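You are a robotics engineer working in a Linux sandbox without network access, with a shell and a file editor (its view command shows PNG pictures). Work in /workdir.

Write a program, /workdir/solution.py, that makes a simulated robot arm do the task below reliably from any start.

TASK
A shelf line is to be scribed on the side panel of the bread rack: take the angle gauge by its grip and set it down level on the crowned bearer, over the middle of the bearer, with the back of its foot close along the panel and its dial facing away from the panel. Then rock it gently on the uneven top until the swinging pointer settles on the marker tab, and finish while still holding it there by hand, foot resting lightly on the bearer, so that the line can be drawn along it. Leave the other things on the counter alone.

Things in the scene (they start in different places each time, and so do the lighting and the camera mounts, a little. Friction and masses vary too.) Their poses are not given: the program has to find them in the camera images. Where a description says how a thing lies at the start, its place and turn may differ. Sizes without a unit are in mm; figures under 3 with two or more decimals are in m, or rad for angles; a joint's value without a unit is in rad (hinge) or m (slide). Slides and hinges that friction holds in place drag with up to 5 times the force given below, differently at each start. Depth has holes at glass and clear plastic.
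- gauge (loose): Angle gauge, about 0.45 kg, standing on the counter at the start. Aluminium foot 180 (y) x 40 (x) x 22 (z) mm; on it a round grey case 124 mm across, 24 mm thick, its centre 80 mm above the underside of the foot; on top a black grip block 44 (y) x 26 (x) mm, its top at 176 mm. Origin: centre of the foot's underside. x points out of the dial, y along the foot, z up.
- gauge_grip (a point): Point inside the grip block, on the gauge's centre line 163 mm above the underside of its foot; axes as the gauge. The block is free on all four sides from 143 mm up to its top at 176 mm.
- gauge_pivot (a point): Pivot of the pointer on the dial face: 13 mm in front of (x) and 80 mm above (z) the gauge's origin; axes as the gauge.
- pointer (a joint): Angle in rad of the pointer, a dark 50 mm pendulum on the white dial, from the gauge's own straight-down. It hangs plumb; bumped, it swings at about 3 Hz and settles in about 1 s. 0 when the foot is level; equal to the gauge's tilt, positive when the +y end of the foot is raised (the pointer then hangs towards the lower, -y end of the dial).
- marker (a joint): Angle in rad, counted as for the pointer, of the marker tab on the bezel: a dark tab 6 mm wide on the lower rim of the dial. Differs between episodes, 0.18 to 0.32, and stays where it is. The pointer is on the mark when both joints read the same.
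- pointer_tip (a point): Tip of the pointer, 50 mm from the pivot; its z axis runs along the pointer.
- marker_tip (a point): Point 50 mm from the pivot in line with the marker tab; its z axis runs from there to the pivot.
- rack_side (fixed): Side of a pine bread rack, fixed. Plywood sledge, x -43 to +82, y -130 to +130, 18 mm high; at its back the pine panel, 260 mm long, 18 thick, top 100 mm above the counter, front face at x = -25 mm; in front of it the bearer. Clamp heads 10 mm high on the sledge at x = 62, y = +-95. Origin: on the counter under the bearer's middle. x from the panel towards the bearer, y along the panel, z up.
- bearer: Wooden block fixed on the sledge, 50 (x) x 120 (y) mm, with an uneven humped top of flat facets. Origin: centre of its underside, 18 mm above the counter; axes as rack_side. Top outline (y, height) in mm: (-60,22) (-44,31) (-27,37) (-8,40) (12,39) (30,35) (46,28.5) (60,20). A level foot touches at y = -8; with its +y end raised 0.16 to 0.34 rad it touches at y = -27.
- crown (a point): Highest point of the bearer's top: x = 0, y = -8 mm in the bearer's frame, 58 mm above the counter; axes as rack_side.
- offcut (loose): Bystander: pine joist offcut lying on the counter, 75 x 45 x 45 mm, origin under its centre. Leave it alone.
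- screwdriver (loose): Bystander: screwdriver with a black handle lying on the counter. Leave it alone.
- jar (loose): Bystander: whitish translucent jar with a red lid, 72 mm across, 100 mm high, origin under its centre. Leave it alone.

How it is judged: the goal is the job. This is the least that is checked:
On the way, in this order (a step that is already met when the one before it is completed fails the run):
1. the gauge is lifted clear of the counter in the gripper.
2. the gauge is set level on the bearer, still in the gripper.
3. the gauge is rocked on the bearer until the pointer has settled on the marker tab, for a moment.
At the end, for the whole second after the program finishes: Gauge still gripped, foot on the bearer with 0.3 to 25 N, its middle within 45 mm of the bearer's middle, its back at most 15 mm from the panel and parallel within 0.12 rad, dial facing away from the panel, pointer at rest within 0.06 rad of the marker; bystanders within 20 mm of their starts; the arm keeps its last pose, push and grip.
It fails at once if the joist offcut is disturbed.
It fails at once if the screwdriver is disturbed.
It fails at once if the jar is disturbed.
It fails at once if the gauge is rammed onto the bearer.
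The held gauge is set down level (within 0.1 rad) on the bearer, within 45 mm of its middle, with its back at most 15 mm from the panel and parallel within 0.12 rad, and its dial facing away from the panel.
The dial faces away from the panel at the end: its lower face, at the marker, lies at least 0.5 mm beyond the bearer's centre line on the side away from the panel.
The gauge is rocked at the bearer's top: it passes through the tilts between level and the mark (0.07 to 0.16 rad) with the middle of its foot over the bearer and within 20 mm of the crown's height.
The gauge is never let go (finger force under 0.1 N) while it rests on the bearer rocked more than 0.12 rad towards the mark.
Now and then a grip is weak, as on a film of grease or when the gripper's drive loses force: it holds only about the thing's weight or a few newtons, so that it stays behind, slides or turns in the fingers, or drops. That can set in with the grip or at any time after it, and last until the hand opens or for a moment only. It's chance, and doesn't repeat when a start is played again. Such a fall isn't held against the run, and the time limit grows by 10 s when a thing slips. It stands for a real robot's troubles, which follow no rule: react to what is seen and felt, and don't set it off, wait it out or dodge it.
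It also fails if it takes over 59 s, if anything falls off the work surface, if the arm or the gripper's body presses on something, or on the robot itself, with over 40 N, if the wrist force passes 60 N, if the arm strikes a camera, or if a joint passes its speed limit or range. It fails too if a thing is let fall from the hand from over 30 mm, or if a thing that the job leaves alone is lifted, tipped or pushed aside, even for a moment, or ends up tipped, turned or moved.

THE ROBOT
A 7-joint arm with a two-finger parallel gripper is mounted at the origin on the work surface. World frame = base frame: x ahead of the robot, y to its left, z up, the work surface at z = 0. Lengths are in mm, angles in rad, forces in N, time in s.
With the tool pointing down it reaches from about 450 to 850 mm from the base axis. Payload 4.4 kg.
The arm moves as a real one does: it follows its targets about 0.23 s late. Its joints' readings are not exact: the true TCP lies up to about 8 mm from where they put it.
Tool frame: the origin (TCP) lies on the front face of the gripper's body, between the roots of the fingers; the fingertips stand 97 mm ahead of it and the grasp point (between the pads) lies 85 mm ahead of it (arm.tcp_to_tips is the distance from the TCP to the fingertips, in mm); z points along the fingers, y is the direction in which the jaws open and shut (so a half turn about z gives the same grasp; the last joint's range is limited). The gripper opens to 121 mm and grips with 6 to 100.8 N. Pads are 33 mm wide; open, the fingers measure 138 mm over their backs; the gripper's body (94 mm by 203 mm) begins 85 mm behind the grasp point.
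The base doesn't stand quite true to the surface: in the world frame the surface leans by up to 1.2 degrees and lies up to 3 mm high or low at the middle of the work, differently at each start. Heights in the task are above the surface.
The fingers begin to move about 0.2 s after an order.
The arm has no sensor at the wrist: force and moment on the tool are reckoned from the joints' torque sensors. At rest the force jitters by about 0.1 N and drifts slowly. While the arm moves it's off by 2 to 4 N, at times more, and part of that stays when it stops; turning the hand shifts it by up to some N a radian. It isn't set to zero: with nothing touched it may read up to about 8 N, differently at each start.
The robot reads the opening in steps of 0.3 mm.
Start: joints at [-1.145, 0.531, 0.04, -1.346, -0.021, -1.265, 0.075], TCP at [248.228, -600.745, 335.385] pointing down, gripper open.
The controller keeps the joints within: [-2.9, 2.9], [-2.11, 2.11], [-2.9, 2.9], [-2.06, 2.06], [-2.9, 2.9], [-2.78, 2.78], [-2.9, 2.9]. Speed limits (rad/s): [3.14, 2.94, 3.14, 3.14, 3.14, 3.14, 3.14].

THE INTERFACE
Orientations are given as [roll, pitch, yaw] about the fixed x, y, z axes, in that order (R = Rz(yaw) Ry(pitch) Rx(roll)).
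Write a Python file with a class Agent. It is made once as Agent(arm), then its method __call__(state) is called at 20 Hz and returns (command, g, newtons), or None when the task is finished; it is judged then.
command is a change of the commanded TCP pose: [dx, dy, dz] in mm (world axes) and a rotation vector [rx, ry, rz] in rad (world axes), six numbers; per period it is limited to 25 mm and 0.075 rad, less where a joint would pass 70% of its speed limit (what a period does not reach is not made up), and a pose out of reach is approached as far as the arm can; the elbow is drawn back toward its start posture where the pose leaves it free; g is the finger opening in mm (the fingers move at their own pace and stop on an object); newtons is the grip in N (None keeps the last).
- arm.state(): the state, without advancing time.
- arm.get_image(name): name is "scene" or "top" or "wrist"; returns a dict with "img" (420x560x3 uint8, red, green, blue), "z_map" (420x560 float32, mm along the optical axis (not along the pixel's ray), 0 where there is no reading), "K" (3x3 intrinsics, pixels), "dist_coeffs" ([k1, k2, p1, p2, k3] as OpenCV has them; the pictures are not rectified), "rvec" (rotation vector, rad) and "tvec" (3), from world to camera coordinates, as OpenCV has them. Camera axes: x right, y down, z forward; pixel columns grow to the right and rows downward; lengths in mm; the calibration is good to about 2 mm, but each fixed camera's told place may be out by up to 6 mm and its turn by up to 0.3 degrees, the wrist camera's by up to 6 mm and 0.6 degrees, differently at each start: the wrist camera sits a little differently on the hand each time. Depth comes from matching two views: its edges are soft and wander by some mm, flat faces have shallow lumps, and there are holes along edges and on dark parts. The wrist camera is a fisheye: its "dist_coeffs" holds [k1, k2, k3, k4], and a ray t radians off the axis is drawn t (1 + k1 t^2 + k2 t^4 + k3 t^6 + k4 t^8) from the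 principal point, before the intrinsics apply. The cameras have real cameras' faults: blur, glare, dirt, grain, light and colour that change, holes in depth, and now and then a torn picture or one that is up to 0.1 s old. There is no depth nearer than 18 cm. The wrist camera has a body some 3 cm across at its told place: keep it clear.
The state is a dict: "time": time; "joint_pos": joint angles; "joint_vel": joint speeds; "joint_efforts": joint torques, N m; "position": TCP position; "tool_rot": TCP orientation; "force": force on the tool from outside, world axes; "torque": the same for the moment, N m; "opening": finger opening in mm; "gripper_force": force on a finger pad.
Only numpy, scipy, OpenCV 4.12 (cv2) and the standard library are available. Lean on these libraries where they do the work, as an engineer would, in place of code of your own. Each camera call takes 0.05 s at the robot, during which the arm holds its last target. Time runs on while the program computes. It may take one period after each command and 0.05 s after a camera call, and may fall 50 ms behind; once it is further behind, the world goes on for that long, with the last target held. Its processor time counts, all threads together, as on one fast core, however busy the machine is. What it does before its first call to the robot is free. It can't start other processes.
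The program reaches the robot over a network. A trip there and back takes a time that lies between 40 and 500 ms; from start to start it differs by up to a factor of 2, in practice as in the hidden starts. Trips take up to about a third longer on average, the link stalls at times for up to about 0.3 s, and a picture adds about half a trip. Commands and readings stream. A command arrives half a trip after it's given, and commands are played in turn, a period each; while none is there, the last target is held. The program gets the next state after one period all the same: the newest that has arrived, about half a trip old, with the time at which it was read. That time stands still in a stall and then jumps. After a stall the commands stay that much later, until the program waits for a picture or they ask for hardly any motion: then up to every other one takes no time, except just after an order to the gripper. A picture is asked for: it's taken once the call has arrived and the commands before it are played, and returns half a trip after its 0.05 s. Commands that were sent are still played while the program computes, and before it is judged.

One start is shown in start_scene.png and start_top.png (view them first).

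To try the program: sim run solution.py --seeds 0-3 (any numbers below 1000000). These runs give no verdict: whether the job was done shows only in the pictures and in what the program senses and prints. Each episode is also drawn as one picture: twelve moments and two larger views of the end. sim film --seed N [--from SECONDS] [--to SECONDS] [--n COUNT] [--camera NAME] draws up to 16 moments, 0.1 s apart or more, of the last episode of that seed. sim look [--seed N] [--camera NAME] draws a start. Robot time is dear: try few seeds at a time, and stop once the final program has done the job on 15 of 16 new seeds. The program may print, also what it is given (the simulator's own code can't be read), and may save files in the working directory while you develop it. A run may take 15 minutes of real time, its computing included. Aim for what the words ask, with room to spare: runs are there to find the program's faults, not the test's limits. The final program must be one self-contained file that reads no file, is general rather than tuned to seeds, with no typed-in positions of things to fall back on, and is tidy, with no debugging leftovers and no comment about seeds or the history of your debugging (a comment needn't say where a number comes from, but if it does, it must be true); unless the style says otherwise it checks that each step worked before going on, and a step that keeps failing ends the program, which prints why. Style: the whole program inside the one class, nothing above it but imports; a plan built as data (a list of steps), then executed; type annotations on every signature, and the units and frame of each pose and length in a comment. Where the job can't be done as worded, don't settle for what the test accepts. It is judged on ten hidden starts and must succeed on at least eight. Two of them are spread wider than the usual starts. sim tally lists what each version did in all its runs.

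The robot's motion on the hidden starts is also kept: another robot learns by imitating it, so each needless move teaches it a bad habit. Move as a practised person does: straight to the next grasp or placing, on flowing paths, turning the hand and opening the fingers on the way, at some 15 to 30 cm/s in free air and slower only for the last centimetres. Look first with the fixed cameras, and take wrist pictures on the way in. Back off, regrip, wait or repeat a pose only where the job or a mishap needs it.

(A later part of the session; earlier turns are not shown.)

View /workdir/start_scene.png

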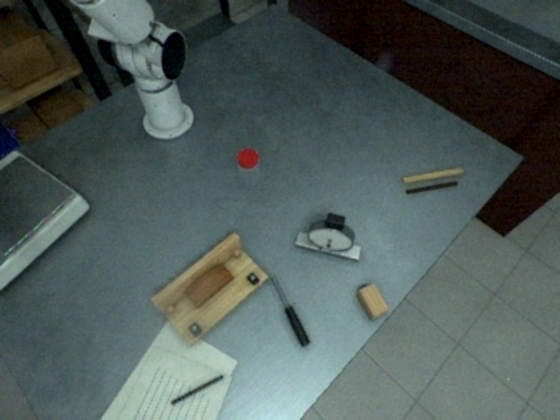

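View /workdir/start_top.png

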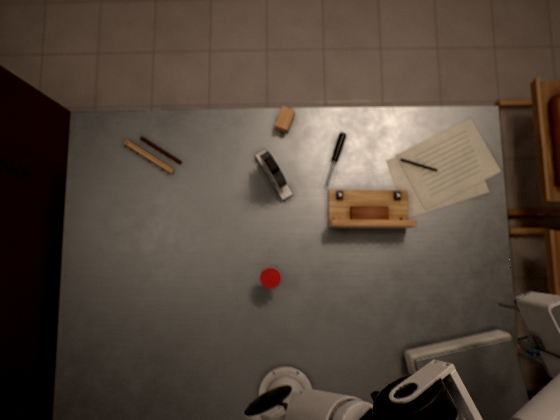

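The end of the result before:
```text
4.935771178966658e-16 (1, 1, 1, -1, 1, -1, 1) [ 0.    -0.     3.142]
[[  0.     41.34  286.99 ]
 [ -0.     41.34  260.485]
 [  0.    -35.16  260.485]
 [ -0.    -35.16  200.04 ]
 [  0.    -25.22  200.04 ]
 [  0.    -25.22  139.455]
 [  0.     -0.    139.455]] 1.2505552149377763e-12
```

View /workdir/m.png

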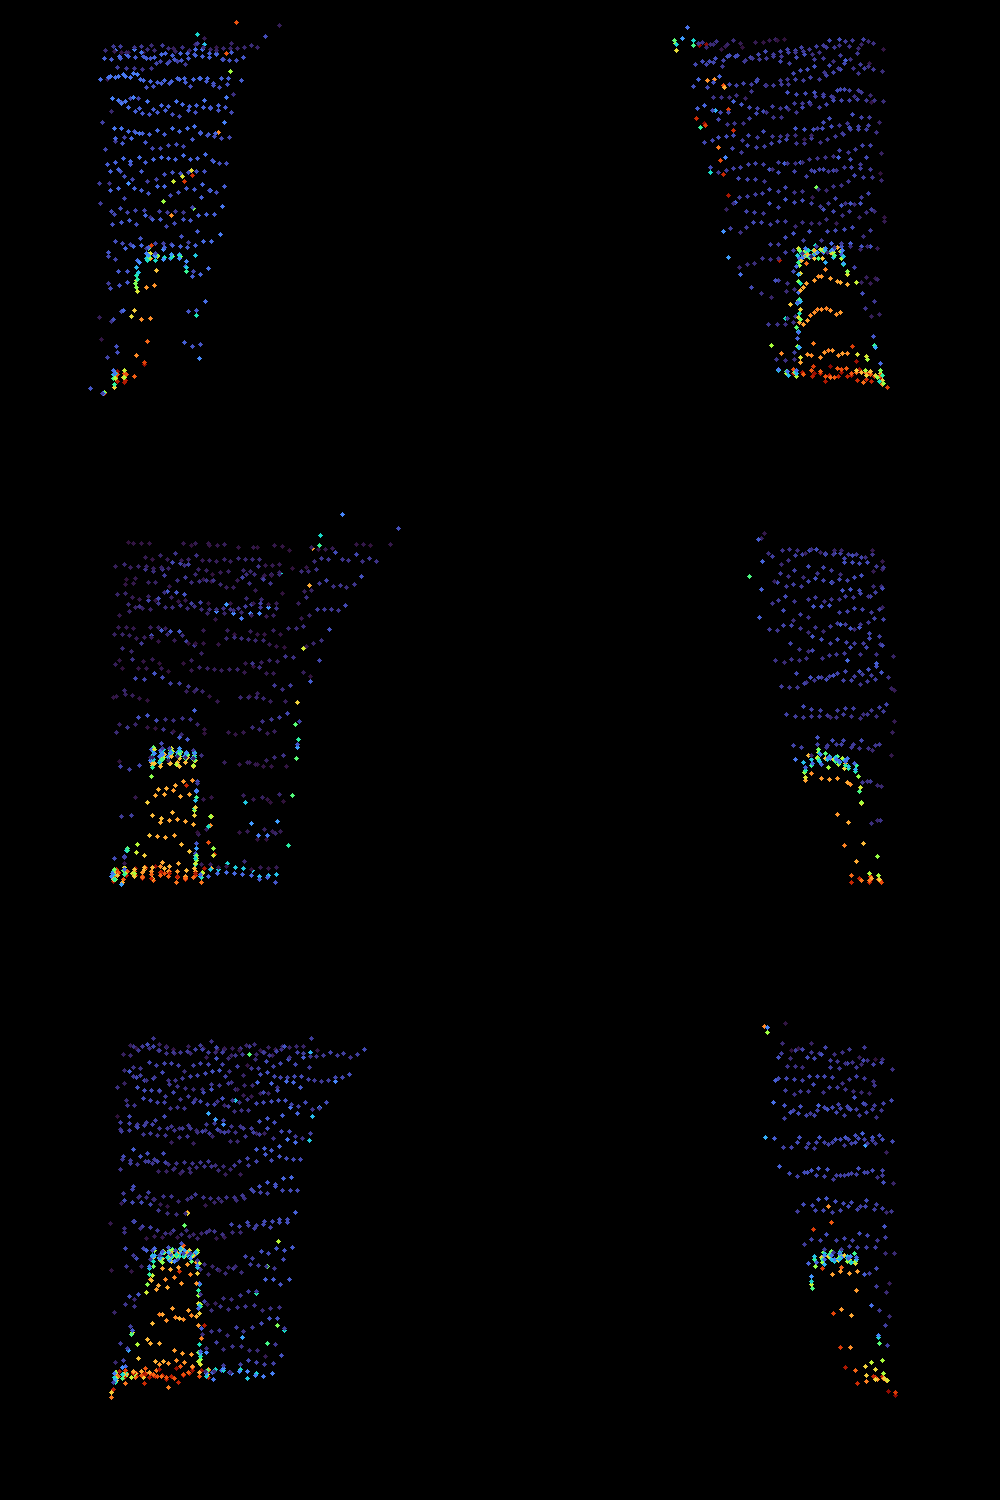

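```bash
cd /workdir; cat > solution.py <<'E'
from typing import Any, Callable, Iterator, Optional, Sequence

import cv2
import numpy as np
from numpy.linalg import inv, norm
from numpy.typing import ArrayLike
from scipy.optimize import least_squares
from scipy.spatial.transform import Rotation


class Agent:
    """Sets the angle gauge on the bearer and rocks it until its pointer is on the marker.

    Units: mm, rad, N, s. A "pose" is a 4x4 matrix. A "stance" is a pose of the hand in the
    counter frame, written [x, y, z, yaw, roll, lean] (intrinsic ZXY angles, yaw not wrapped).
    Frames:
      world    the robot's base.
      counter  the world, tipped and raised so that the counter is z = 0 and z is plumb.
      hand     origin at the grasp point, x to the wrist camera's side, y along the jaws'
               travel, z from the fingers to the wrist.
      gauge, rack  as in the task.
    """

    class Mishap(Exception):
        """A step did not work; the text says why."""

    class Lost(Mishap):
        """The gauge is no longer in the hand."""

    PERIOD = 0.05                      # s
    SPEED = 280.0                      # mm/s in free air
    TURN_RATE = 1.2                    # rad/s
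    BLEND = np.hanning(13)[1:-1] / 6   # weights that round a path's corners, starts and stops
    TCP_HEIGHT = 85.0                  # mm, hand frame z of the TCP
    WRIST_HEIGHT = 364.0               # mm, hand frame z of the wrist joint
    SHOULDER = np.array([0, 0, 287.0])  # mm, world frame
    EASY_SPAN = (530.0, 860.0)         # mm from shoulder to wrist, clear of the elbow's limits

    OPEN = 80.0                        # mm between the fingers
    BLOCK = 44.0                       # mm, width of the grip block between the fingers
    GRIP_FORCE = 70.0                  # N
    GRIP = np.array([0, 0, 162.0])     # mm, gauge frame: where the grasp point goes
    LEAN = 0.4                         # rad of the hand to the dial's side, for a view of the dial
    CARRY_HEIGHT = 130.0               # mm, counter frame z of the foot: above jar and panel
    SEAT = np.array([1.5, 1.0, 58.0])  # mm, rack frame: middle of the level foot on the bearer
    REST_FORCE = 6.0                   # N of the foot on the bearer
    BEARER_Y = np.array([-60, -44, -27, -8, 12, 30, 46, 60.0])  # mm, rack frame: top outline
    BEARER_Z = np.array([40, 49, 55, 58, 57, 53, 46.5, 38.0])
    MARKS = np.linspace(0.18, 0.32, 29)  # rad, the angles the marker may have

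    def __init__(self, arm: Any) -> None:
        self.arm = arm
        self.state: dict = {}
        self.fresh = True              # whether the state is newer than the one before it
        self.opening = self.OPEN       # mm, ordered
        self.holding = False
        self.stance = np.zeros(6)      # as commanded
        self.trail = np.zeros((len(self.BLEND), 6))  # the latest stances before blending
        self.counter = np.eye(4)       # pose in the world frame
        self.rack = np.eye(4)          # pose in the counter frame
        self.gauge = np.eye(4)         # pose in the counter frame, as last seen
        self.held = np.eye(4)          # pose of the gauge in the hand frame
        self.tcp = self.pose((0, 0, self.TCP_HEIGHT), (np.pi, 0, 0))  # pose in the hand frame
        self.lean = self.LEAN          # rad, of the hand about the gauge's y axis
        self.dial_known = False
        self.unloaded = 0.0            # N, upward force reading with the gauge hanging free
        self.mark_votes = np.zeros(len(self.MARKS))
        self.rays: dict = {}           # per camera: each pixel's ray with z = 1, camera frame
        self.plan = [
            {"name": "find", "run": self.find, "on_mishap": "find"},
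            {"name": "reach", "run": self.reach, "on_mishap": "find"},
            {"name": "grip", "run": self.grip, "on_mishap": "find"},
            {"name": "carry", "run": self.carry, "on_mishap": "carry"},
            {"name": "set down", "run": self.set_down, "on_mishap": "set down"},
            {"name": "rock", "run": self.rock, "on_mishap": "set down"},
        ]
        self.commands = self.execute()

    def __call__(self, state: dict) -> Optional[tuple]:
        self.fresh = state["time"] != self.state.get("time")
        self.state = state
        command = next(self.commands, None)
        return None if command is None else (command, self.opening, self.GRIP_FORCE)

    def execute(self) -> Iterator:
        """Runs the plan; a step that fails for the fourth time ends the program."""
        names = [step["name"] for step in self.plan]
        failures = dict.fromkeys(names, 0)
        index = 0
        while index < len(self.plan):
            step = self.plan[index]
            try:
                yield from step["run"]()
                index += 1
            except self.Mishap as mishap:
                failures[step["name"]] += 1
                print(f"{self.state['time']:.1f} s, step '{step['name']}': {mishap}")
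                if failures[step["name"]] == 4:
                    print(f"Giving up: step '{step['name']}' keeps failing.")
                    return
                index = names.index("find" if isinstance(mishap, self.Lost) else step["on_mishap"])

    # ---------------------------------------------------------------- steps

    def find(self) -> Iterator:
        """Locates counter, gauge and rack with the fixed cameras."""
        if self.stance.any():
            yield from self.withdraw()
        views = [self.look(name) for name in ("scene", "top")]
        counters = [self.counter @ view["surface"] for view in views]
        self.counter = self.pose(np.mean([c[:3, 3] for c in counters], axis=0),
                                 Rotation.from_matrix([c[:3, :3] for c in counters]).mean().as_rotvec())
        self.adopt(self.sensed())
        for view in views:
            view["points"] = self.apply(inv(view["surface"]), view["points"])
            view["pose"] = inv(view["surface"]) @ view["pose"]
        points = np.vstack([view["points"] for view in views])
        points = points[(points[:, 2] < 195) & (norm(points[:, :2], axis=1) > 220)]
        self.gauge = self.find_gauge(points)
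        self.rack = self.find_rack(points[self.gauge_distance(self.apply(inv(self.gauge), points)) > 20])

        evidence = sum(self.dial_evidence(view, self.fit(self.gauge_distance, self.gauge, view["points"])[0])
                       for view in views)
        self.dial_known = abs(evidence) >= 0.8
        outward = self.gauge[:2, 0] @ self.gauge[:2, 3] / norm(self.gauge[:2, 3])
        if evidence + 0.1 * outward < 0:
            self.gauge = self.gauge @ self.pose(turn=(0, 0, np.pi))

    def reach(self) -> Iterator:
        """Brings the open hand above the grip block, its camera on the dial's side."""
        self.opening = self.OPEN
        glance = not self.dial_known
        for _ in range(4):
            self.lean = self.choose_lean()
            goal = self.stance_of(self.grasp(self.gauge, self.lean) @ self.pose((0, 0, 60)), unwind=True)
            yield from self.glide(self.route(self.trail[-1], goal), self.SPEED,
                                  self.face_in_view if glance else None)
            arrived = np.allclose(self.trail[-1], goal)
            glance = False
            if arrived:
                yield from self.settle(10)
            view = self.look("wrist")
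            gauge, support = self.fit_standing(self.gauge_distance, self.gauge, view, view["points"])
            if arrived and support < 400:
                raise self.Mishap("the wrist camera does not see the gauge")
            evidence = self.dial_evidence(view, gauge) if support > 150 else 0.0
            if evidence < -0.3:
                self.gauge = self.gauge @ self.pose(turn=(0, 0, np.pi))
            elif arrived:
                self.gauge = gauge
                self.read_marker(view, gauge)
                return
        raise self.Mishap("no dial seen on either face of the gauge")

    def grip(self) -> Iterator:
        """Moves in along the fingers and closes them on the grip block."""
        upright = self.pose(self.apply(self.gauge, self.GRIP) - self.GRIP, (0, 0, self.angles(self.gauge)[0]))
        yield from self.glide([self.stance_of(self.grasp(upright, self.lean))], 120)
        yield from self.settle(3)
        yield from self.close()

    def carry(self) -> Iterator:
        """Lifts the gauge over the other things and brings it down in front of the panel."""
        lifted = self.stance.copy()
        lifted[2] = self.CARRY_HEIGHT + self.GRIP[2]
        over, low = (self.stance_of(self.rack @ self.pose(place) @ inv(self.held), unwind=True)
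                     for place in ((28, 0, self.CARRY_HEIGHT), (22, 0, 92)))  # mm, rack frame
        yield from self.glide([lifted], 200)
        yield from self.glide(self.route(lifted, over), self.SPEED)
        yield from self.glide([low], 120)
        yield from self.settle(6)
        self.inspect()

    def set_down(self) -> Iterator:
        """Lowers the level gauge along the panel until the bearer is felt."""
        hover = self.SEAT + (0, 0, 4)  # mm, rack frame
        for _ in range(3):
            yield from self.glide([self.stance_of(self.rack @ self.pose(hover) @ inv(self.held))], 80)
            yield from self.settle(1.5)
            place, angles = self.inspect()
            if np.all(np.abs(place - hover) < (2.5, 5, 3)) and np.abs(angles).max() < 0.03:
                break
        else:
            raise self.Mishap("the gauge does not come level over the bearer")
        readings = []
        for _ in range(70):
            if len(readings) < 5:      # the arm lags, so these are all read in the air
                readings.append(self.state["force"][2])
                self.unloaded = float(np.mean(readings))
            elif self.load() > 3.5:
                break
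            yield from self.steer(self.stance - (0, 0, 0.2 * self.fresh, 0, 0, 0))
        else:
            self.inspect()
            raise self.Mishap("the bearer is not felt under the foot")
        yield from self.steer(self.stance + (0, 0, 0.7, 0, 0, 0))  # mm that the arm lags behind
        yield from self.rest(0.4)
        place, angles = self.inspect()
        self.check_seat(place, angles)
        if abs(angles[1]) > 0.05:
            raise self.Mishap("the gauge is not level on the bearer")

    def rock(self) -> Iterator:
        """Rolls the foot over the bearer to the marker's angle and holds it there."""
        tilt = self.angles(inv(self.rack) @ self.gauge)[1]
        for _ in range(4):
            yield from self.roll(tilt, self.marker())
            yield from self.rest(0.8)
            place, angles = self.inspect()
            self.check_seat(place, angles)
            tilt = angles[1]
            if abs(tilt - self.marker()) < 0.018:
                print(f"Holding at {tilt:.3f} rad, marker {self.marker():.3f} rad, "
                      f"{place[0] + 5:.1f} mm from the panel, {self.load():.1f} N on the bearer.")
                return
        raise self.Mishap("the gauge does not stay at the marker's angle")

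    # ---------------------------------------------------------------- handling

    def close(self) -> Iterator:
        """Closes the fingers and checks that they have the block firmly."""
        self.opening = 0.0
        yield from self.steer(self.stance)
        view = self.look("wrist")
        self.gauge = self.fit(self.gauge_distance, self.gauge, view["points"], range(6))[0]
        self.read_marker(view, self.gauge)
        self.held = inv(self.grasp(np.eye(4), self.lean))
        for _ in range(40):
            yield from self.steer(self.stance)
            if self.state["gripper_force"] > 0.7 * self.GRIP_FORCE and abs(self.state["opening"] - self.BLOCK) < 2:
                self.holding = True
                return
        raise self.Lost(f"no firm grip: {self.state['gripper_force']:.0f} N at {self.state['opening']:.0f} mm")

    def withdraw(self) -> Iterator:
        """Opens the fingers and draws the hand back."""
        self.holding = False
        self.opening = self.OPEN
        yield from self.settle(10)
        yield from self.glide([self.stance + (0, 0, 80, 0, 0, 0)], self.SPEED)
        yield from self.settle(1.5)

    def load(self) -> float:
        """Force of the foot on what is under it, N."""
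        return self.state["force"][2] - self.unloaded

    def give(self) -> float:
        """Rise of the hand in this period, mm, that eases the load towards the resting force."""
        return float(np.clip(0.012 * (self.load() - self.REST_FORCE), -0.1, 0.4)) * self.fresh

    def rest(self, duration: float) -> Iterator:
        """Keeps the foot on the bearer until the load has been light for `duration` s."""
        steady = 0.0
        for _ in range(70):
            yield from self.steer(self.stance + (0, 0, self.give(), 0, 0, 0))
            steady = steady + self.PERIOD if abs(self.load() - self.REST_FORCE) < 2.5 else 0.0
            if steady >= duration:
                return
        self.inspect()
        raise self.Mishap(f"the load on the bearer does not steady ({self.load():.1f} N)")

    def roll(self, start: float, end: float) -> Iterator:
        """Rolls the gauge from one tilt to another (rad) under a light load."""
        # The jaws centre the block, so an offset seen along them is the camera's own.
        rack = self.rack @ self.pose((0, -self.apply(self.held, self.GRIP)[1], 0))
        level = inv(rack @ self.rolled(start)) @ self.pose_of(self.stance)  # hand, rack frame
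        periods = int((0.6 + 8 * abs(end - start)) / self.PERIOD)
        rise = 0.0                     # mm, counter frame z
        for share in (1 - np.cos(np.linspace(0, np.pi, periods + 1)[1:])) / 2:
            rise += self.give()
            hand = self.pose((0, 0, rise)) @ rack @ self.rolled(start + share * (end - start)) @ level
            yield from self.steer(self.stance_of(hand))

    def rolled(self, tilt: float) -> np.ndarray:
        """Motion, rack frame, of a foot that rolls from level to `tilt` over the bearer's two edges."""
        crown, edge = (self.pose((0, self.BEARER_Y[i], self.BEARER_Z[i])) for i in (3, 2))
        first = min(tilt, np.arctan2(crown[2, 3] - edge[2, 3], crown[1, 3] - edge[1, 3]))
        return (edge @ self.pose(turn=(tilt - first, 0, 0)) @ inv(edge)
                @ crown @ self.pose(turn=(first, 0, 0)) @ inv(crown))

    def check_seat(self, place: np.ndarray, angles: np.ndarray) -> None:
        """Checks the gauge's place (mm) and angles (rad) in the rack frame."""
        if np.any(np.abs(place - self.SEAT - (0, 0, 2)) > (5.5, 15, 7)) or abs(angles[0]) > 0.05:
            raise self.Mishap("the gauge does not sit on the bearer's middle, close along the panel")

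    def grasp(self, gauge: np.ndarray, lean: float) -> np.ndarray:
        """Pose of the hand on the block, in the frame that the gauge's pose is given in."""
        return gauge @ self.pose(self.GRIP, (0, lean, 0))

    def choose_lean(self) -> float:
        """The lean, rad, nearest the preferred one that keeps pick-up and rocking within easy reach."""
        stations = [self.gauge, self.gauge @ self.pose((0, 0, self.CARRY_HEIGHT)),
                    self.rack @ self.pose((28, 0, self.CARRY_HEIGHT)), self.rack @ self.pose(self.SEAT),
                    self.rack @ self.rolled(self.MARKS[-1]) @ self.pose(self.SEAT)]
        return min(np.linspace(-0.1, self.LEAN, 11),
                   key=lambda lean: max(self.strain(self.grasp(g, lean)) for g in stations) - 20 * lean)

    # ---------------------------------------------------------------- motion

    def span(self, hand: np.ndarray) -> float:
        """Distance, mm, from shoulder to wrist for a hand pose in the counter frame."""
        return norm(self.apply(self.counter @ hand, (0, 0, self.WRIST_HEIGHT)) - self.SHOULDER)

    def strain(self, hand: np.ndarray) -> float:
        """How far, mm, a hand pose in the counter frame is outside easy reach."""
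        span = self.span(hand)
        return abs(span - np.clip(span, *self.EASY_SPAN))

    def route(self, start: np.ndarray, goal: np.ndarray) -> np.ndarray:
        """Stances on the straight way to a goal, bowed outward where it would fold the elbow."""
        way = np.linspace(start, goal, 13)[1:]
        least = min(self.EASY_SPAN[0], self.span(self.pose_of(start)), self.span(self.pose_of(goal)))
        for stance in way[:-1]:
            while self.span(self.pose_of(stance)) < least:
                stance[:2] *= 1.005
        return way

    def glide(self, way: Sequence, speed: float, until: Optional[Callable[[], bool]] = None) -> Iterator:
        """Passes through stances at `speed` mm/s; the next glide or settle blends on without a stop."""
        way = np.vstack([self.trail[-1], way])
        legs = np.diff(way, axis=0)
        times = np.cumsum([0, *np.maximum(norm(legs[:, :3], axis=1) / speed,
                                          norm(legs[:, 3:], axis=1) / self.TURN_RATE)])
        for time in np.linspace(0, times[-1], int(times[-1] / self.PERIOD) + 2)[1:]:
            yield from self.blend(np.array([np.interp(time, times, axis) for axis in way.T]))
            if until and until():
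                return

    def settle(self, tolerance: float) -> Iterator:
        """Ends a glide within `tolerance` mm of its goal, making up what the controller left out."""
        goal = self.trail[-1].copy()
        for _ in range(3):
            while not np.allclose(self.stance, goal, rtol=0):
                yield from self.blend(goal)
            still = 0
            for _ in range(40):
                error = self.sensed() - goal
                if norm(error[:3]) < tolerance and norm(error[3:]) < tolerance / 150:
                    return
                yield from self.blend(goal)
                still = still + self.fresh if norm((self.sensed() - goal - error)[:3]) < 0.3 else 0
                if still > 8:
                    break
            self.adopt(self.sensed())
            yield from self.glide([goal], 80)
        raise self.Mishap("the arm does not reach its goal")

    def blend(self, stance: np.ndarray) -> Iterator:
        """One period towards a stance, smoothed with those before it."""
        self.trail = np.vstack([self.trail[1:], stance])
        yield from self.send(self.BLEND @ self.trail)

    def steer(self, stance: np.ndarray) -> Iterator:
        """One period straight to a stance."""
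        self.trail[:] = stance
        yield from self.send(stance)

    def send(self, stance: np.ndarray) -> Iterator:
        """Yields the change of the TCP's pose (mm and rad, world axes), then feels for the gauge."""
        old, new = (self.counter @ self.pose_of(s) @ self.tcp for s in (self.stance, stance))
        self.stance = stance
        yield np.r_[new[:3, 3] - old[:3, 3], Rotation.from_matrix(new[:3, :3] @ old[:3, :3].T).as_rotvec()]
        if self.holding and self.state["opening"] < self.BLOCK - 6:
            self.holding = False
            raise self.Lost("the gauge slipped out of the fingers")

    def adopt(self, stance: np.ndarray) -> None:
        """Takes a stance to be the commanded one."""
        self.stance = stance
        self.trail[:] = stance

    def sensed(self) -> np.ndarray:
        """The stance that the joints report."""
        tcp = self.pose(self.state["position"], Rotation.from_euler("xyz", self.state["tool_rot"]).as_rotvec())
        return self.stance_of(inv(self.counter) @ tcp @ inv(self.tcp))

    # ---------------------------------------------------------------- seeing

    CAMERA = np.array([82, -25, 200.0])  # mm, hand frame: the wrist camera
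    CAMERA_PITCH = 0.253                 # rad of its axis towards the fingers

    def look(self, name: str) -> dict:
        """Takes a picture. Adds, in the counter frame as this camera has it: its "pose", the pose of
        the counter's "surface", the "points" (mm) of what is above that, and the "hand" that carries it."""
        view = dict(self.arm.get_image(name), fisheye=name == "wrist")
        depth = view["z_map"]
        if name not in self.rays:
            pixels = np.indices(depth.shape, float)[::-1].reshape(2, -1).T[:, None].copy()
            lens = cv2.fisheye if view["fisheye"] else cv2
            flat = lens.undistortPoints(pixels, np.array(view["K"]), np.array(view["dist_coeffs"]))
            self.rays[name] = np.dstack([flat.reshape(*depth.shape, 2), np.ones(depth.shape)])
        rays = self.rays[name]
        valid = (depth > 0) & (np.abs(rays[..., 0]) < 2) & (np.abs(rays[..., 1]) < 2)
        view["pose"] = inv(self.pose(view["tvec"], view["rvec"]) @ self.counter)
        view["grey"] = cv2.cvtColor(view["img"], cv2.COLOR_RGB2GRAY).astype(np.float32)
        points = self.apply(view["pose"], rays[valid] * depth[valid][:, None])
        points = points[(points[:, 0] > 100) & (np.hypot(points[:, 0], points[:, 1]) < 950)]
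        view["surface"] = self.fit_surface(points)
        points = points[self.apply(inv(view["surface"]), points)[:, 2] > 11]
        if view["fisheye"]:
            mount = (self.pose(self.CAMERA, (0, self.CAMERA_PITCH, 0))
                     @ self.pose(turn=(np.pi, 0, 0)) @ self.pose(turn=(0, 0, np.pi / 2)))
            view["hand"] = view["pose"] @ inv(mount)
            x, y, z = self.apply(inv(view["hand"]), points).T
            fingers = (np.abs(x) < 28) & (z > -20) & (np.abs(y) > self.state["opening"] / 2 - 8)
            points = points[~fingers]
        view["points"] = points
        return view

    def inspect(self) -> tuple:
        """Measures held gauge and rack in one wrist picture, so that the camera's errors cancel.
        Returns the gauge's place (mm) and its yaw, tilt and lean (rad) in the rack frame."""
        for _ in range(3):
            view = self.look("wrist")
            points = view["points"]
            off_rack = self.rack_distance(self.apply(inv(self.rack), points)) > 5
            gauge, support = self.fit(self.gauge_distance, view["hand"] @ self.held, points[off_rack], range(6))
            others = points[self.gauge_distance(self.apply(inv(gauge), points)) > 5]
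            rack, rack_support = self.fit_standing(self.rack_distance, self.rack, view, others)
            if support > 800 and rack_support > 400:
                self.gauge, self.rack, self.held = gauge, rack, inv(view["hand"]) @ gauge
                self.read_marker(view, gauge)
                seat = inv(rack) @ gauge
                return seat[:3, 3], self.angles(seat)
        raise self.Mishap("the wrist camera does not see both gauge and rack")

    def fit_surface(self, points: np.ndarray) -> np.ndarray:
        """Pose of the counter's plane in the frame of the points (mm)."""
        points = points[np.abs(points[:, 2]) < 30][::10]
        if len(points) < 100:
            raise self.Mishap("the counter is not seen")
        design = np.c_[points[:, :2], np.ones(len(points))]
        near = np.ones(len(points), bool)
        for gate in (12, 7, 5, 4, 4):  # mm
            plane = np.linalg.lstsq(design[near], points[near, 2], rcond=None)[0]
            near = np.abs(design @ plane - points[:, 2]) < gate
        return self.pose((0, 0, plane[2]), (plane[1], -plane[0], 0))

    def fit(self, distance: Callable, pose: np.ndarray, points: np.ndarray,
            free: Sequence = (0, 1, 5), gates: Sequence = (20, 7)) -> tuple:
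        """Fits a shape to the points (mm) within each gate (mm) of it in turn. `free` indexes its own
        x, y, z shifts and turns. Returns its pose in the points' frame, and its support: the number
        of points on it, discounted by those that are only near it."""
        def motion(values: np.ndarray) -> np.ndarray:
            full = np.zeros(6)
            full[list(free)] = values
            return self.pose(full[:3], full[3:] / 100)

        points = points[norm(points - pose[:3, 3], axis=1) < 230]
        for gate in gates:
            local = self.apply(inv(pose), points)
            local = local[distance(local) < gate]
            if len(local) < 30:
                return pose, 0.0
            local = local[::len(local) // 1000 + 1]
            best = least_squares(lambda values: distance(self.apply(motion(values), local)), np.zeros(len(free)),
                                 loss="soft_l1", f_scale=1.5, x_scale=10, max_nfev=12, xtol=1e-2, ftol=1e-3)
            pose = pose @ inv(motion(best.x))
        gaps = np.abs(distance(self.apply(inv(pose), points)))
        return pose, np.sum(gaps < 4) ** 2 / max(1, np.sum(gaps < 25))

    def fit_standing(self, distance: Callable, pose: np.ndarray, view: dict, points: np.ndarray) -> tuple:
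        """As fit, for a shape that stands on the counter's surface as the view shows it."""
        flat = inv(view["surface"]) @ pose
        return self.fit(distance, view["surface"] @ self.pose((*flat[:2, 3], 0), (0, 0, self.angles(flat)[0])), points)

    def blobs(self, points: np.ndarray) -> Iterator:
        """For each patch of points (mm, counter frame) seen from above: its width and length (mm)
        and a pose on the counter under its middle, y along it."""
        cells = ((points[:, :2] + 1000) / 8).astype(int).T
        grid = np.zeros((250, 250), np.uint8)
        grid[cells[0], cells[1]] = 1
        labels = cv2.connectedComponents(cv2.dilate(grid, np.ones((2, 2), np.uint8)))[1][cells[0], cells[1]]
        for label in np.flatnonzero(np.bincount(labels) > 30):
            patch = points[labels == label, :2].astype(np.float32)
            dx, dy, x, y = cv2.fitLine(patch, cv2.DIST_HUBER, 0, 0.01, 0.01).ravel()
            yield *sorted(cv2.minAreaRect(patch)[1]), self.pose((x, y, 0), (0, 0, np.arctan2(-dx, dy)))

    def find_gauge(self, points: np.ndarray) -> np.ndarray:
        """Pose of the gauge, counter frame, but for a half turn: it is the only small thing this tall."""
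        fits = [self.fit(self.gauge_distance, pose, points)
                for _, length, pose in self.blobs(points[points[:, 2] > 112]) if length < 160]
        return self.best_fit(fits, 300, "gauge")

    def find_rack(self, points: np.ndarray) -> np.ndarray:
        """Pose of the rack, counter frame, found by the long top edge of its panel."""
        edge = points[(points[:, 2] > 75) & (points[:, 2] < 112)]
        fits = [self.fit(self.rack_distance, pose @ self.pose(turn=(0, 0, turn)) @ self.pose((34, 0, 0)),
                         points, gates=(30, 15, 8))
                for width, length, pose in self.blobs(edge) if width < 150 < length < 420 for turn in (0, np.pi)]
        return self.best_fit(fits, 1000, "rack")

    def best_fit(self, fits: list, least: float, name: str) -> np.ndarray:
        """The best supported pose among the fits, if its support is enough."""
        pose, support = max(fits, key=lambda fit: fit[1], default=(None, 0))
        if support < least:
            raise self.Mishap(f"the {name} is not found")
        return pose

    @staticmethod
    def box_distance(points: np.ndarray, centre: ArrayLike, half: ArrayLike) -> np.ndarray:
        """Signed distances, mm, to a box with this centre and half size (mm, the points' frame)."""
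        x, y, z = (np.abs(points - centre) - half).T
        outside = np.sqrt(np.maximum(x, 0) ** 2 + np.maximum(y, 0) ** 2 + np.maximum(z, 0) ** 2)
        return outside + np.minimum(np.maximum(np.maximum(x, y), z), 0)

    def gauge_distance(self, points: np.ndarray) -> np.ndarray:
        """Signed distances, mm, of points (mm, gauge frame) to case, foot and grip block."""
        x, y, z = points.T
        return np.minimum.reduce([self.box_distance(np.c_[x, np.hypot(y, z - 80), 0 * z], 0, (12, 62, 62)),
                                  self.box_distance(points, (0, 0, 11), (20, 90, 11)),
                                  self.box_distance(points, (0, 0, 158), (13, 22, 18))])

    def rack_distance(self, points: np.ndarray) -> np.ndarray:
        """Signed distances, mm, of points (mm, rack frame) to bearer, sledge, panel and corner blocks."""
        x, y, z = points.T
        bearer = np.maximum(self.box_distance(points, (0, 0, 30), (25, 60, 40)),
                            z - np.interp(y, self.BEARER_Y, self.BEARER_Z))
        return np.minimum.reduce([bearer, self.box_distance(points, (19.5, 0, 0), (62.5, 130, 18)),
                                  self.box_distance(points, (-34, 0, 50), (9, 130, 50)),
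                                  self.box_distance(np.c_[x, np.abs(y), z], (-18, 108, 33), (8, 8, 15))])

    # ---------------------------------------------------------------- the dial

    def sample(self, view: dict, gauge: np.ndarray, x: float, y: np.ndarray, z: np.ndarray) -> np.ndarray:
        """Grey values at a grid of points (mm, gauge frame), the gauge's pose being in the counter frame."""
        points = self.apply(inv(view["pose"]) @ gauge, np.dstack([np.full(y.shape, x), y, z])).reshape(-1, 1, 3)
        lens = cv2.fisheye if view["fisheye"] else cv2
        pixels = lens.projectPoints(points, np.zeros(3), np.zeros(3), np.array(view["K"]), np.array(view["dist_coeffs"]))[0]
        return cv2.remap(view["grey"], pixels.reshape(*y.shape, 2).astype(np.float32), None, cv2.INTER_LINEAR)

    def face_in_view(self) -> bool:
        """Whether the wrist camera has a fair view of either face of the gauge, past the gripper's body."""
        gauge = inv(self.pose_of(self.sensed())) @ self.gauge   # hand frame
        sight = self.apply(gauge, (0, 0, 80)) - self.CAMERA     # mm, hand frame
        return (norm(sight) < 600 and sight[0] > 0.4 * sight[2] and -sight[2] > 0.55 * norm(sight)
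                and abs(sight @ gauge[:3, 0]) > 0.25 * norm(sight))

    def dial_evidence(self, view: dict, gauge: np.ndarray) -> float:
        """From 1 if the dial is surely on the +x face of this pose (counter frame) to -1 if on the other.
        The dial is the face with a dark pointer hanging down its middle."""
        sight = self.apply(inv(gauge), view["pose"][:3, 3]) - (0, 0, 60)  # mm, gauge frame
        side = np.sign(sight[0])
        across = self.sample(view, gauge, 14 * side, *np.meshgrid(np.arange(-24.0, 25), np.arange(42.0, 62))).mean(axis=0)
        flank = min(across[:10].mean(), across[-10:].mean())
        contrast = (flank - np.convolve(across[18:-18], np.ones(5) / 5, "valid").min()) / (flank + 15)
        clearness = np.clip(((abs(sight[0]) - 14) / norm(sight) - 0.06) / 0.2, 0, 1)
        return float(side * np.clip(clearness * max((contrast - 0.08) / 0.05, -1), -1, 1))

    def read_marker(self, view: dict, gauge: np.ndarray) -> None:
        """Adds a picture's votes for the marker's angle."""
        angle, radius = np.meshgrid(np.arange(0.04, 0.4625, 0.005), np.arange(53.0, 60))
        rim = np.log(self.sample(view, gauge, 15, -radius * np.sin(angle), 80 - radius * np.cos(angle)).mean(axis=0) + 10)
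        kernel = np.r_[np.ones(18) / 36, -np.ones(21) / 21, np.ones(18) / 36]
        self.mark_votes += np.convolve(rim, kernel, "valid")

    def marker(self) -> float:
        """The marker's angle, rad."""
        return float(self.MARKS[np.argmax(self.mark_votes)])

    # ---------------------------------------------------------------- geometry

    @staticmethod
    def pose(shift: ArrayLike = (0, 0, 0), turn: ArrayLike = (0, 0, 0)) -> np.ndarray:
        """Pose from a shift (mm) and a rotation vector (rad), both in the parent frame."""
        pose = np.eye(4)
        pose[:3, :3] = cv2.Rodrigues(np.array(turn, float))[0]
        pose[:3, 3] = shift
        return pose

    @staticmethod
    def apply(pose: np.ndarray, points: ArrayLike) -> np.ndarray:
        """Points (mm) taken from a pose's own frame to its parent frame."""
        return np.asarray(points, float) @ pose[:3, :3].T + pose[:3, 3]

    @staticmethod
    def angles(pose: np.ndarray) -> np.ndarray:
        """Yaw, roll and lean (rad) of a pose in its parent frame."""
        return Rotation.from_matrix(pose[:3, :3]).as_euler("ZXY")

    def pose_of(self, stance: np.ndarray) -> np.ndarray:
        """The hand's pose, counter frame, for a stance."""
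        return self.pose(stance[:3], Rotation.from_euler("ZXY", stance[3:]).as_rotvec())

    def stance_of(self, hand: np.ndarray, unwind: bool = False) -> np.ndarray:
        """The stance for a hand pose (counter frame). Its yaw is the one nearest the present yaw or,
        with `unwind`, nearest the arm's bearing, where the last joint is in the middle of its range."""
        yaw, roll, lean = self.angles(hand)
        near = np.arctan2(hand[1, 3], hand[0, 3]) if unwind else self.stance[3]
        return np.r_[hand[:3, 3], near + (yaw - near + np.pi) % (2 * np.pi) - np.pi, roll, lean]
E
cat > devtail.py <<'E'

import pickle,time as _t
Base=Agent
class Agent(Base):
    def __init__(s,arm):
        s.log=[];s.dials=[];s.views=[];s.key=None;super().__init__(arm)
        np.set_printoptions(precision=3,suppress=True,linewidth=200)
    def __call__(s,st):
        try: r=super().__call__(st)
        except Exception:
            import traceback;print(traceback.format_exc());r=None
        s.log.append((st,s.stance.copy(),s.opening,s.load(),s.holding))
        if r is None:
            q=np.array([l[0]['joint_pos'] for l in s.log]);print('key',s.key,'lean',round(s.lean,2),'q4',q[:,3].min().round(2),q[:,3].max().round(2),'q7',abs(q[:,6]).max().round(2),'min grip',min([l[0]['gripper_force'] for l in s.log if l[4]],default=0))
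            pickle.dump(dict(log=s.log,dials=s.dials,views=s.views,counter=s.counter),open(f'/workdir/data/r_{s.key}.pkl','wb'))
        return r
    def look(s,n):
        v=super().look(n)
        if s.key is None: s.key=int(abs(v['tvec'][0]*1000))
        v['t']=s.state['time'];v['name']=n;s.views.append(v);return v
    def adopt(s,x):
        if s.stance.any(): print('  adopt',round(s.state['time'],1),x-s.stance)
        super().adopt(x)
    def dial_evidence(s,v,g):
        e=super().dial_evidence(v,g);print('  ev',v['name'],round(v['t'],1),round(e,2),g[:2,3].round(),s.angles(g)[0].round(2));return e
    def read_marker(s,v,g):
        super().read_marker(v,g);s.dials.append((v,g))
    def inspect(s):
        p,a=super().inspect();print('  insp',round(s.state['time'],1),p.round(1),a,'grip',s.apply(s.held,s.GRIP).round(1),s.angles(s.held),'load',round(s.load(),1),'mk',round(s.marker(),3));return p,a
E
cat > dev.sh <<'E'
#!/bin/bash
cat solution.py devtail.py $2 > dev.py
sim run dev.py --seeds $1 > out.txt
python3 - <<'P'
import re,os
t=open('out.txt').read()
for b in re.split(r'(?m)^(?=seed \d+:)',t):
    m=re.match(r'seed (\d+):',b);k=re.search(r'key (\d+)',b)
    if m and k: os.replace(f'data/r_{k[1]}.pkl',f'data/run{m[1]}.pkl')
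print(t.replace("(forces smoothed over 0.04 s; joint_speed as a share of its limit)","").replace("  printed:\n",""))
P
E
chmod +x dev.sh; ./dev.sh 0-3
```

```text
seed 0: ran (48.71 s, 0.16 s of it while the program computed)
  peaks : {'wrist_N': 7.11, 'joint_speed': 0.32}
      ev scene 0.0 0.35 [554. 343.] -2.87
      ev top 0.0 0.82 [553. 342.] -2.87
      ev wrist 4.9 1.0 [555. 336.] -2.87
      insp 11.7 [29.6  5.  95.8] [-0.005  0.005 -0.009] grip [ 0.1 -1.8 -0.2] [ 0.003  0.012 -0.301] load -5.2 mk 0.18
      insp 13.2 [ 2.5  0.9 62.7] [-0.002 -0.001 -0.001] grip [ 0.1 -1.9 -0.1] [ 0.003  0.011 -0.3  ] load -5.4 mk 0.18
      insp 16.8 [ 2.2  0.9 58. ] [-0.    -0.003 -0.002] grip [-0.  -1.9 -0.2] [ 0.003  0.009 -0.302] load 6.8 mk 0.18
      insp 22.6 [ 2.1  0.4 59.9] [-0.002  0.178 -0.   ] grip [-0.1 -1.9 -0.2] [ 0.002  0.008 -0.3  ] load 9.0 mk 0.18
    22.6 s, step 'rock': the load on the bearer does not steady (9.0 N)
      insp 23.9 [ 2.   1.4 61.8] [-0.001  0.003 -0.002] grip [-0.  -2.  -0.1] [ 0.002  0.007 -0.3  ] load -2.3 mk 0.18
      insp 28.9 [ 2.3  0.8 58. ] [-0.001  0.    -0.002] grip [ 0.1 -2.1 -0. ] [ 0.002  0.008 -0.299] load 10.4 mk 0.18
    28.9 s, step 'set down': the load on the bearer does not steady (10.4 N)
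      insp 29.9 [ 1.8 -0.3 61.5] [ 0.001 -0.    -0.003] grip [-0.2 -1.9 -0.1] [ 0.004  0.007 -0.301] load 1.0 mk 0.18
      insp 35.2 [ 2.2  0.6 58. ] [ 0.     0.003 -0.004] grip [-0.2 -2.2 -0.1] [ 0.004  0.011 -0.301] load 11.5 mk 0.18
    35.2 s, step 'set down': the load on the bearer does not steady (11.5 N)
      insp 36.1 [ 1.8  1.2 61.5] [-0.003 -0.001 -0.   ] grip [-0.1 -2.3 -0.1] [ 0.004  0.01  -0.3  ] load 1.1 mk 0.18
      insp 41.2 [ 2.2  0.2 58. ] [-0.002 -0.002 -0.002] grip [-0.2 -2.  -0.2] [ 0.003  0.009 -0.301] load 9.7 mk 0.18
    41.2 s, step 'set down': the load on the bearer does not steady (9.7 N)
      insp 42.1 [ 2.   0.5 61.6] [-0.002 -0.004 -0.002] grip [-0.2 -1.8 -0.1] [ 0.002  0.006 -0.302] load -1.1 mk 0.18
      insp 47.2 [ 2.3  1.2 58. ] [-0.002  0.001 -0.002] grip [-0.2 -2.1 -0.1] [ 0.003  0.011 -0.301] load 6.4 mk 0.18
    47.2 s, step 'set down': the load on the bearer does not steady (6.4 N)
    Giving up: step 'set down' keeps failing.
    key 368302 lean 0.3 q4 -2.03 -0.79 q7 2.62 min grip 69.97791051864624
seed 1: ran (50.58 s, 0.28 s of it while the program computed)
  peaks : {'wrist_N': 7.2, 'joint_speed': 0.17}
      ev scene 0.0 1.0 [ 609. -145.] -1.45
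      ev top 0.0 0.28 [ 601. -137.] -1.45
      ev wrist 3.0 1.0 [ 604. -144.] -1.45
    5.6 s, step 'carry': the gauge slipped out of the fingers
      adopt 7.2 [ 0.061 -0.366 -1.059  0.    -0.    -0.001]
      ev scene 7.2 1.0 [ 613. -145.] -1.44
      ev top 7.2 0.29 [ 607. -137.] -1.47
      ev wrist 8.7 1.0 [ 608. -144.] -1.45
      insp 14.0 [30.4  3.3 96.2] [ 0.004 -0.002 -0.007] grip [ 0.4  3.4 -0.8] [ 0.003 -0.003 -0.396] load -7.2 mk 0.295
      adopt 15.9 [ 0.032  0.088  1.581 -0.     0.    -0.   ]
      insp 16.5 [ 1.6  1.6 62.5] [-0.005 -0.004 -0.   ] grip [ 0.5  3.7 -0.7] [-0.001 -0.005 -0.396] load -8.0 mk 0.29
      insp 19.2 [ 1.7  2.2 58.7] [-0.005 -0.001  0.001] grip [ 0.5  3.4 -0.8] [ 0.001 -0.002 -0.395] load 4.2 mk 0.29
      insp 25.7 [ 2.2 -0.  63.9] [-0.002  0.288 -0.   ] grip [ 0.3  3.6 -0.7] [ 0.003 -0.003 -0.398] load 9.6 mk 0.29
    25.7 s, step 'rock': the load on the bearer does not steady (9.6 N)
      insp 27.1 [ 0.8  1.5 62.6] [-0.001  0.005  0.001] grip [ 0.5  3.6 -0.7] [ 0.002 -0.004 -0.395] load -1.6 mk 0.285
      insp 32.1 [ 0.9  1.6 58.8] [-0.003  0.001  0.001] grip [ 0.4  3.4 -0.7] [ 0.001 -0.003 -0.395] load 10.8 mk 0.285
    32.1 s, step 'set down': the load on the bearer does not steady (10.8 N)
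      insp 32.9 [ 1.5  1.8 60.9] [-0.003  0.001  0.001] grip [ 0.6  3.6 -0.7] [ 0.002 -0.002 -0.394] load 1.1 mk 0.285
      insp 37.7 [ 2.1  1.4 58.6] [-0.003  0.002 -0.003] grip [ 0.3  3.4 -0.8] [ 0.002 -0.001 -0.397] load 11.6 mk 0.28
    37.7 s, step 'set down': the load on the bearer does not steady (11.6 N)
      insp 38.5 [ 1.5 -0.5 60.9] [-0.002 -0.003  0.001] grip [ 0.5  3.5 -0.9] [ 0.001 -0.003 -0.396] load -0.2 mk 0.28
      insp 43.3 [ 1.8  0.8 58.6] [ 0.001 -0.003  0.   ] grip [ 0.5  3.8 -0.8] [ 0.001 -0.003 -0.397] load 11.3 mk 0.28
    43.3 s, step 'set down': the load on the bearer does not steady (11.3 N)
      insp 44.3 [ 1.1  0.4 61.3] [-0.001 -0.     0.   ] grip [ 0.4  3.7 -0.7] [ 0.001 -0.003 -0.397] load -0.7 mk 0.28
      insp 49.1 [ 1.7  1.1 58.7] [-0.003  0.001  0.   ] grip [ 0.5  3.4 -0.7] [ 0.001 -0.001 -0.396] load 12.0 mk 0.28
    49.1 s, step 'set down': the load on the bearer does not steady (12.0 N)
    Giving up: step 'set down' keeps failing.
    key 401124 lean 0.4 q4 -1.42 -1.02 q7 1.2 min grip 0.00017717146929552285
seed 2: ran (37.63 s, 0.16 s of it while the program computed)
  peaks : {'wrist_N': 7.33, 'joint_speed': 0.17}
      ev scene 0.0 1.0 [513. 312.] -0.4
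      ev top 0.0 -0.0 [521. 309.] -0.41
      ev wrist 4.5 1.0 [511. 303.] -0.4
      insp 10.3 [27.3  6.7 99.1] [ 0.004 -0.004 -0.005] grip [-0.2 -2.  -0.4] [-0.005 -0.01  -0.299] load -9.1 mk 0.225
      insp 11.8 [ 2.5  0.1 62.8] [-0.003 -0.004  0.   ] grip [-0.  -1.7 -0.3] [-0.008 -0.013 -0.297] load -8.0 mk 0.22
      insp 17.1 [ 2.2 -0.4 57.2] [-0.001  0.    -0.   ] grip [-0.1 -2.  -0.4] [-0.004 -0.009 -0.297] load 11.1 mk 0.22
    17.1 s, step 'set down': the load on the bearer does not steady (11.1 N)
      insp 18.1 [ 2.2  0.8 61.7] [-0.    -0.001 -0.002] grip [-0.1 -2.  -0.4] [-0.004 -0.009 -0.298] load -2.1 mk 0.225
      insp 23.6 [ 2.6  1.1 57.2] [-0.002 -0.005 -0.002] grip [-0.  -1.7 -0.4] [-0.006 -0.013 -0.297] load 11.9 mk 0.22
    23.6 s, step 'set down': the load on the bearer does not steady (11.9 N)
      insp 24.6 [ 2.   0.7 61.6] [-0.002  0.002 -0.002] grip [-0.1 -2.1 -0.3] [-0.006 -0.01  -0.298] load -0.3 mk 0.22
      insp 29.9 [ 2.1  0.2 57.3] [-0.    -0.    -0.002] grip [-0.  -1.8 -0.3] [-0.006 -0.012 -0.297] load 11.3 mk 0.22
    29.9 s, step 'set down': the load on the bearer does not steady (11.3 N)
      insp 30.8 [ 2.   1.5 61.4] [-0.002  0.    -0.002] grip [-0.1 -1.7 -0.3] [-0.006 -0.011 -0.298] load -0.7 mk 0.22
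      insp 36.1 [ 2.2  1.9 57.5] [-0.004  0.001 -0.002] grip [-0.2 -1.7 -0.2] [-0.005 -0.011 -0.298] load 11.4 mk 0.22
    36.1 s, step 'set down': the load on the bearer does not steady (11.4 N)
    Giving up: step 'set down' keeps failing.
    key 407075 lean 0.3 q4 -1.88 -0.88 q7 0.92 min grip 69.94108557701111
seed 3: ran (34.28 s, 0.23 s of it while the program computed)
  peaks : {'wrist_N': 9.52, 'joint_speed': 0.31}
      ev scene 0.0 -0.01 [ 529. -217.] -1.71
      ev top 0.0 -1.0 [ 529. -220.] -1.72
      ev wrist 3.2 1.0 [ 522. -219.] 1.41
      insp 8.3 [22.8  5.  91.3] [ 0.013  0.009 -0.007] grip [ 0.4 -0.5 -0.6] [ 0.008  0.013 -0.397] load -4.4 mk 0.18
      insp 9.7 [ 2.2  0.7 62.8] [-0.001 -0.001  0.001] grip [ 0.7 -0.7 -0.6] [ 0.007  0.013 -0.395] load -4.3 mk 0.18
      insp 14.8 [ 1.7  1.9 57.6] [-0.002 -0.002  0.001] grip [ 0.5 -0.4 -0.6] [ 0.006  0.012 -0.395] load 5.3 mk 0.18
    14.8 s, step 'set down': the load on the bearer does not steady (5.3 N)
      insp 15.6 [ 1.8  0.1 61. ] [-0.002 -0.003 -0.002] grip [ 0.6 -0.4 -0.6] [ 0.006  0.01  -0.396] load -2.0 mk 0.18
      insp 20.8 [ 2.2  0.2 57.6] [-0.001  0.002 -0.003] grip [ 0.5 -0.8 -0.6] [ 0.007  0.015 -0.396] load 12.5 mk 0.18
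    20.8 s, step 'set down': the load on the bearer does not steady (12.5 N)
      insp 21.6 [ 1.9 -0.3 61.3] [-0.002 -0.003 -0.001] grip [ 0.5 -0.5 -0.6] [ 0.006  0.012 -0.396] load -0.0 mk 0.18
      insp 26.7 [ 2.2  0.1 57.5] [-0.    -0.003 -0.002] grip [ 0.5 -0.4 -0.5] [ 0.006  0.013 -0.396] load 12.3 mk 0.18
    26.7 s, step 'set down': the load on the bearer does not steady (12.3 N)
      insp 27.6 [ 1.8  0.6 61.4] [-0.001 -0.003 -0.003] grip [ 0.3 -0.4 -0.6] [ 0.006  0.01  -0.398] load -1.6 mk 0.18
      insp 32.7 [ 1.9  1.1 57.5] [-0.004 -0.    -0.001] grip [ 0.5 -0.6 -0.6] [ 0.005  0.013 -0.396] load 6.4 mk 0.18
    32.7 s, step 'set down': the load on the bearer does not steady (6.4 N)
    Giving up: step 'set down' keeps failing.
    key 378109 lean 0.4 q4 -1.89 -1.35 q7 1.26 min grip 69.90706443786621
seed 0 drawn, picture: /workdir/pics/film_20_0.png
seed 1 drawn, picture: /workdir/pics/film_20_1.png
seed 2 drawn, picture: /workdir/pics/film_20_2.png
seed 3 drawn, picture: /workdir/pics/film_20_3.png
4 run
```

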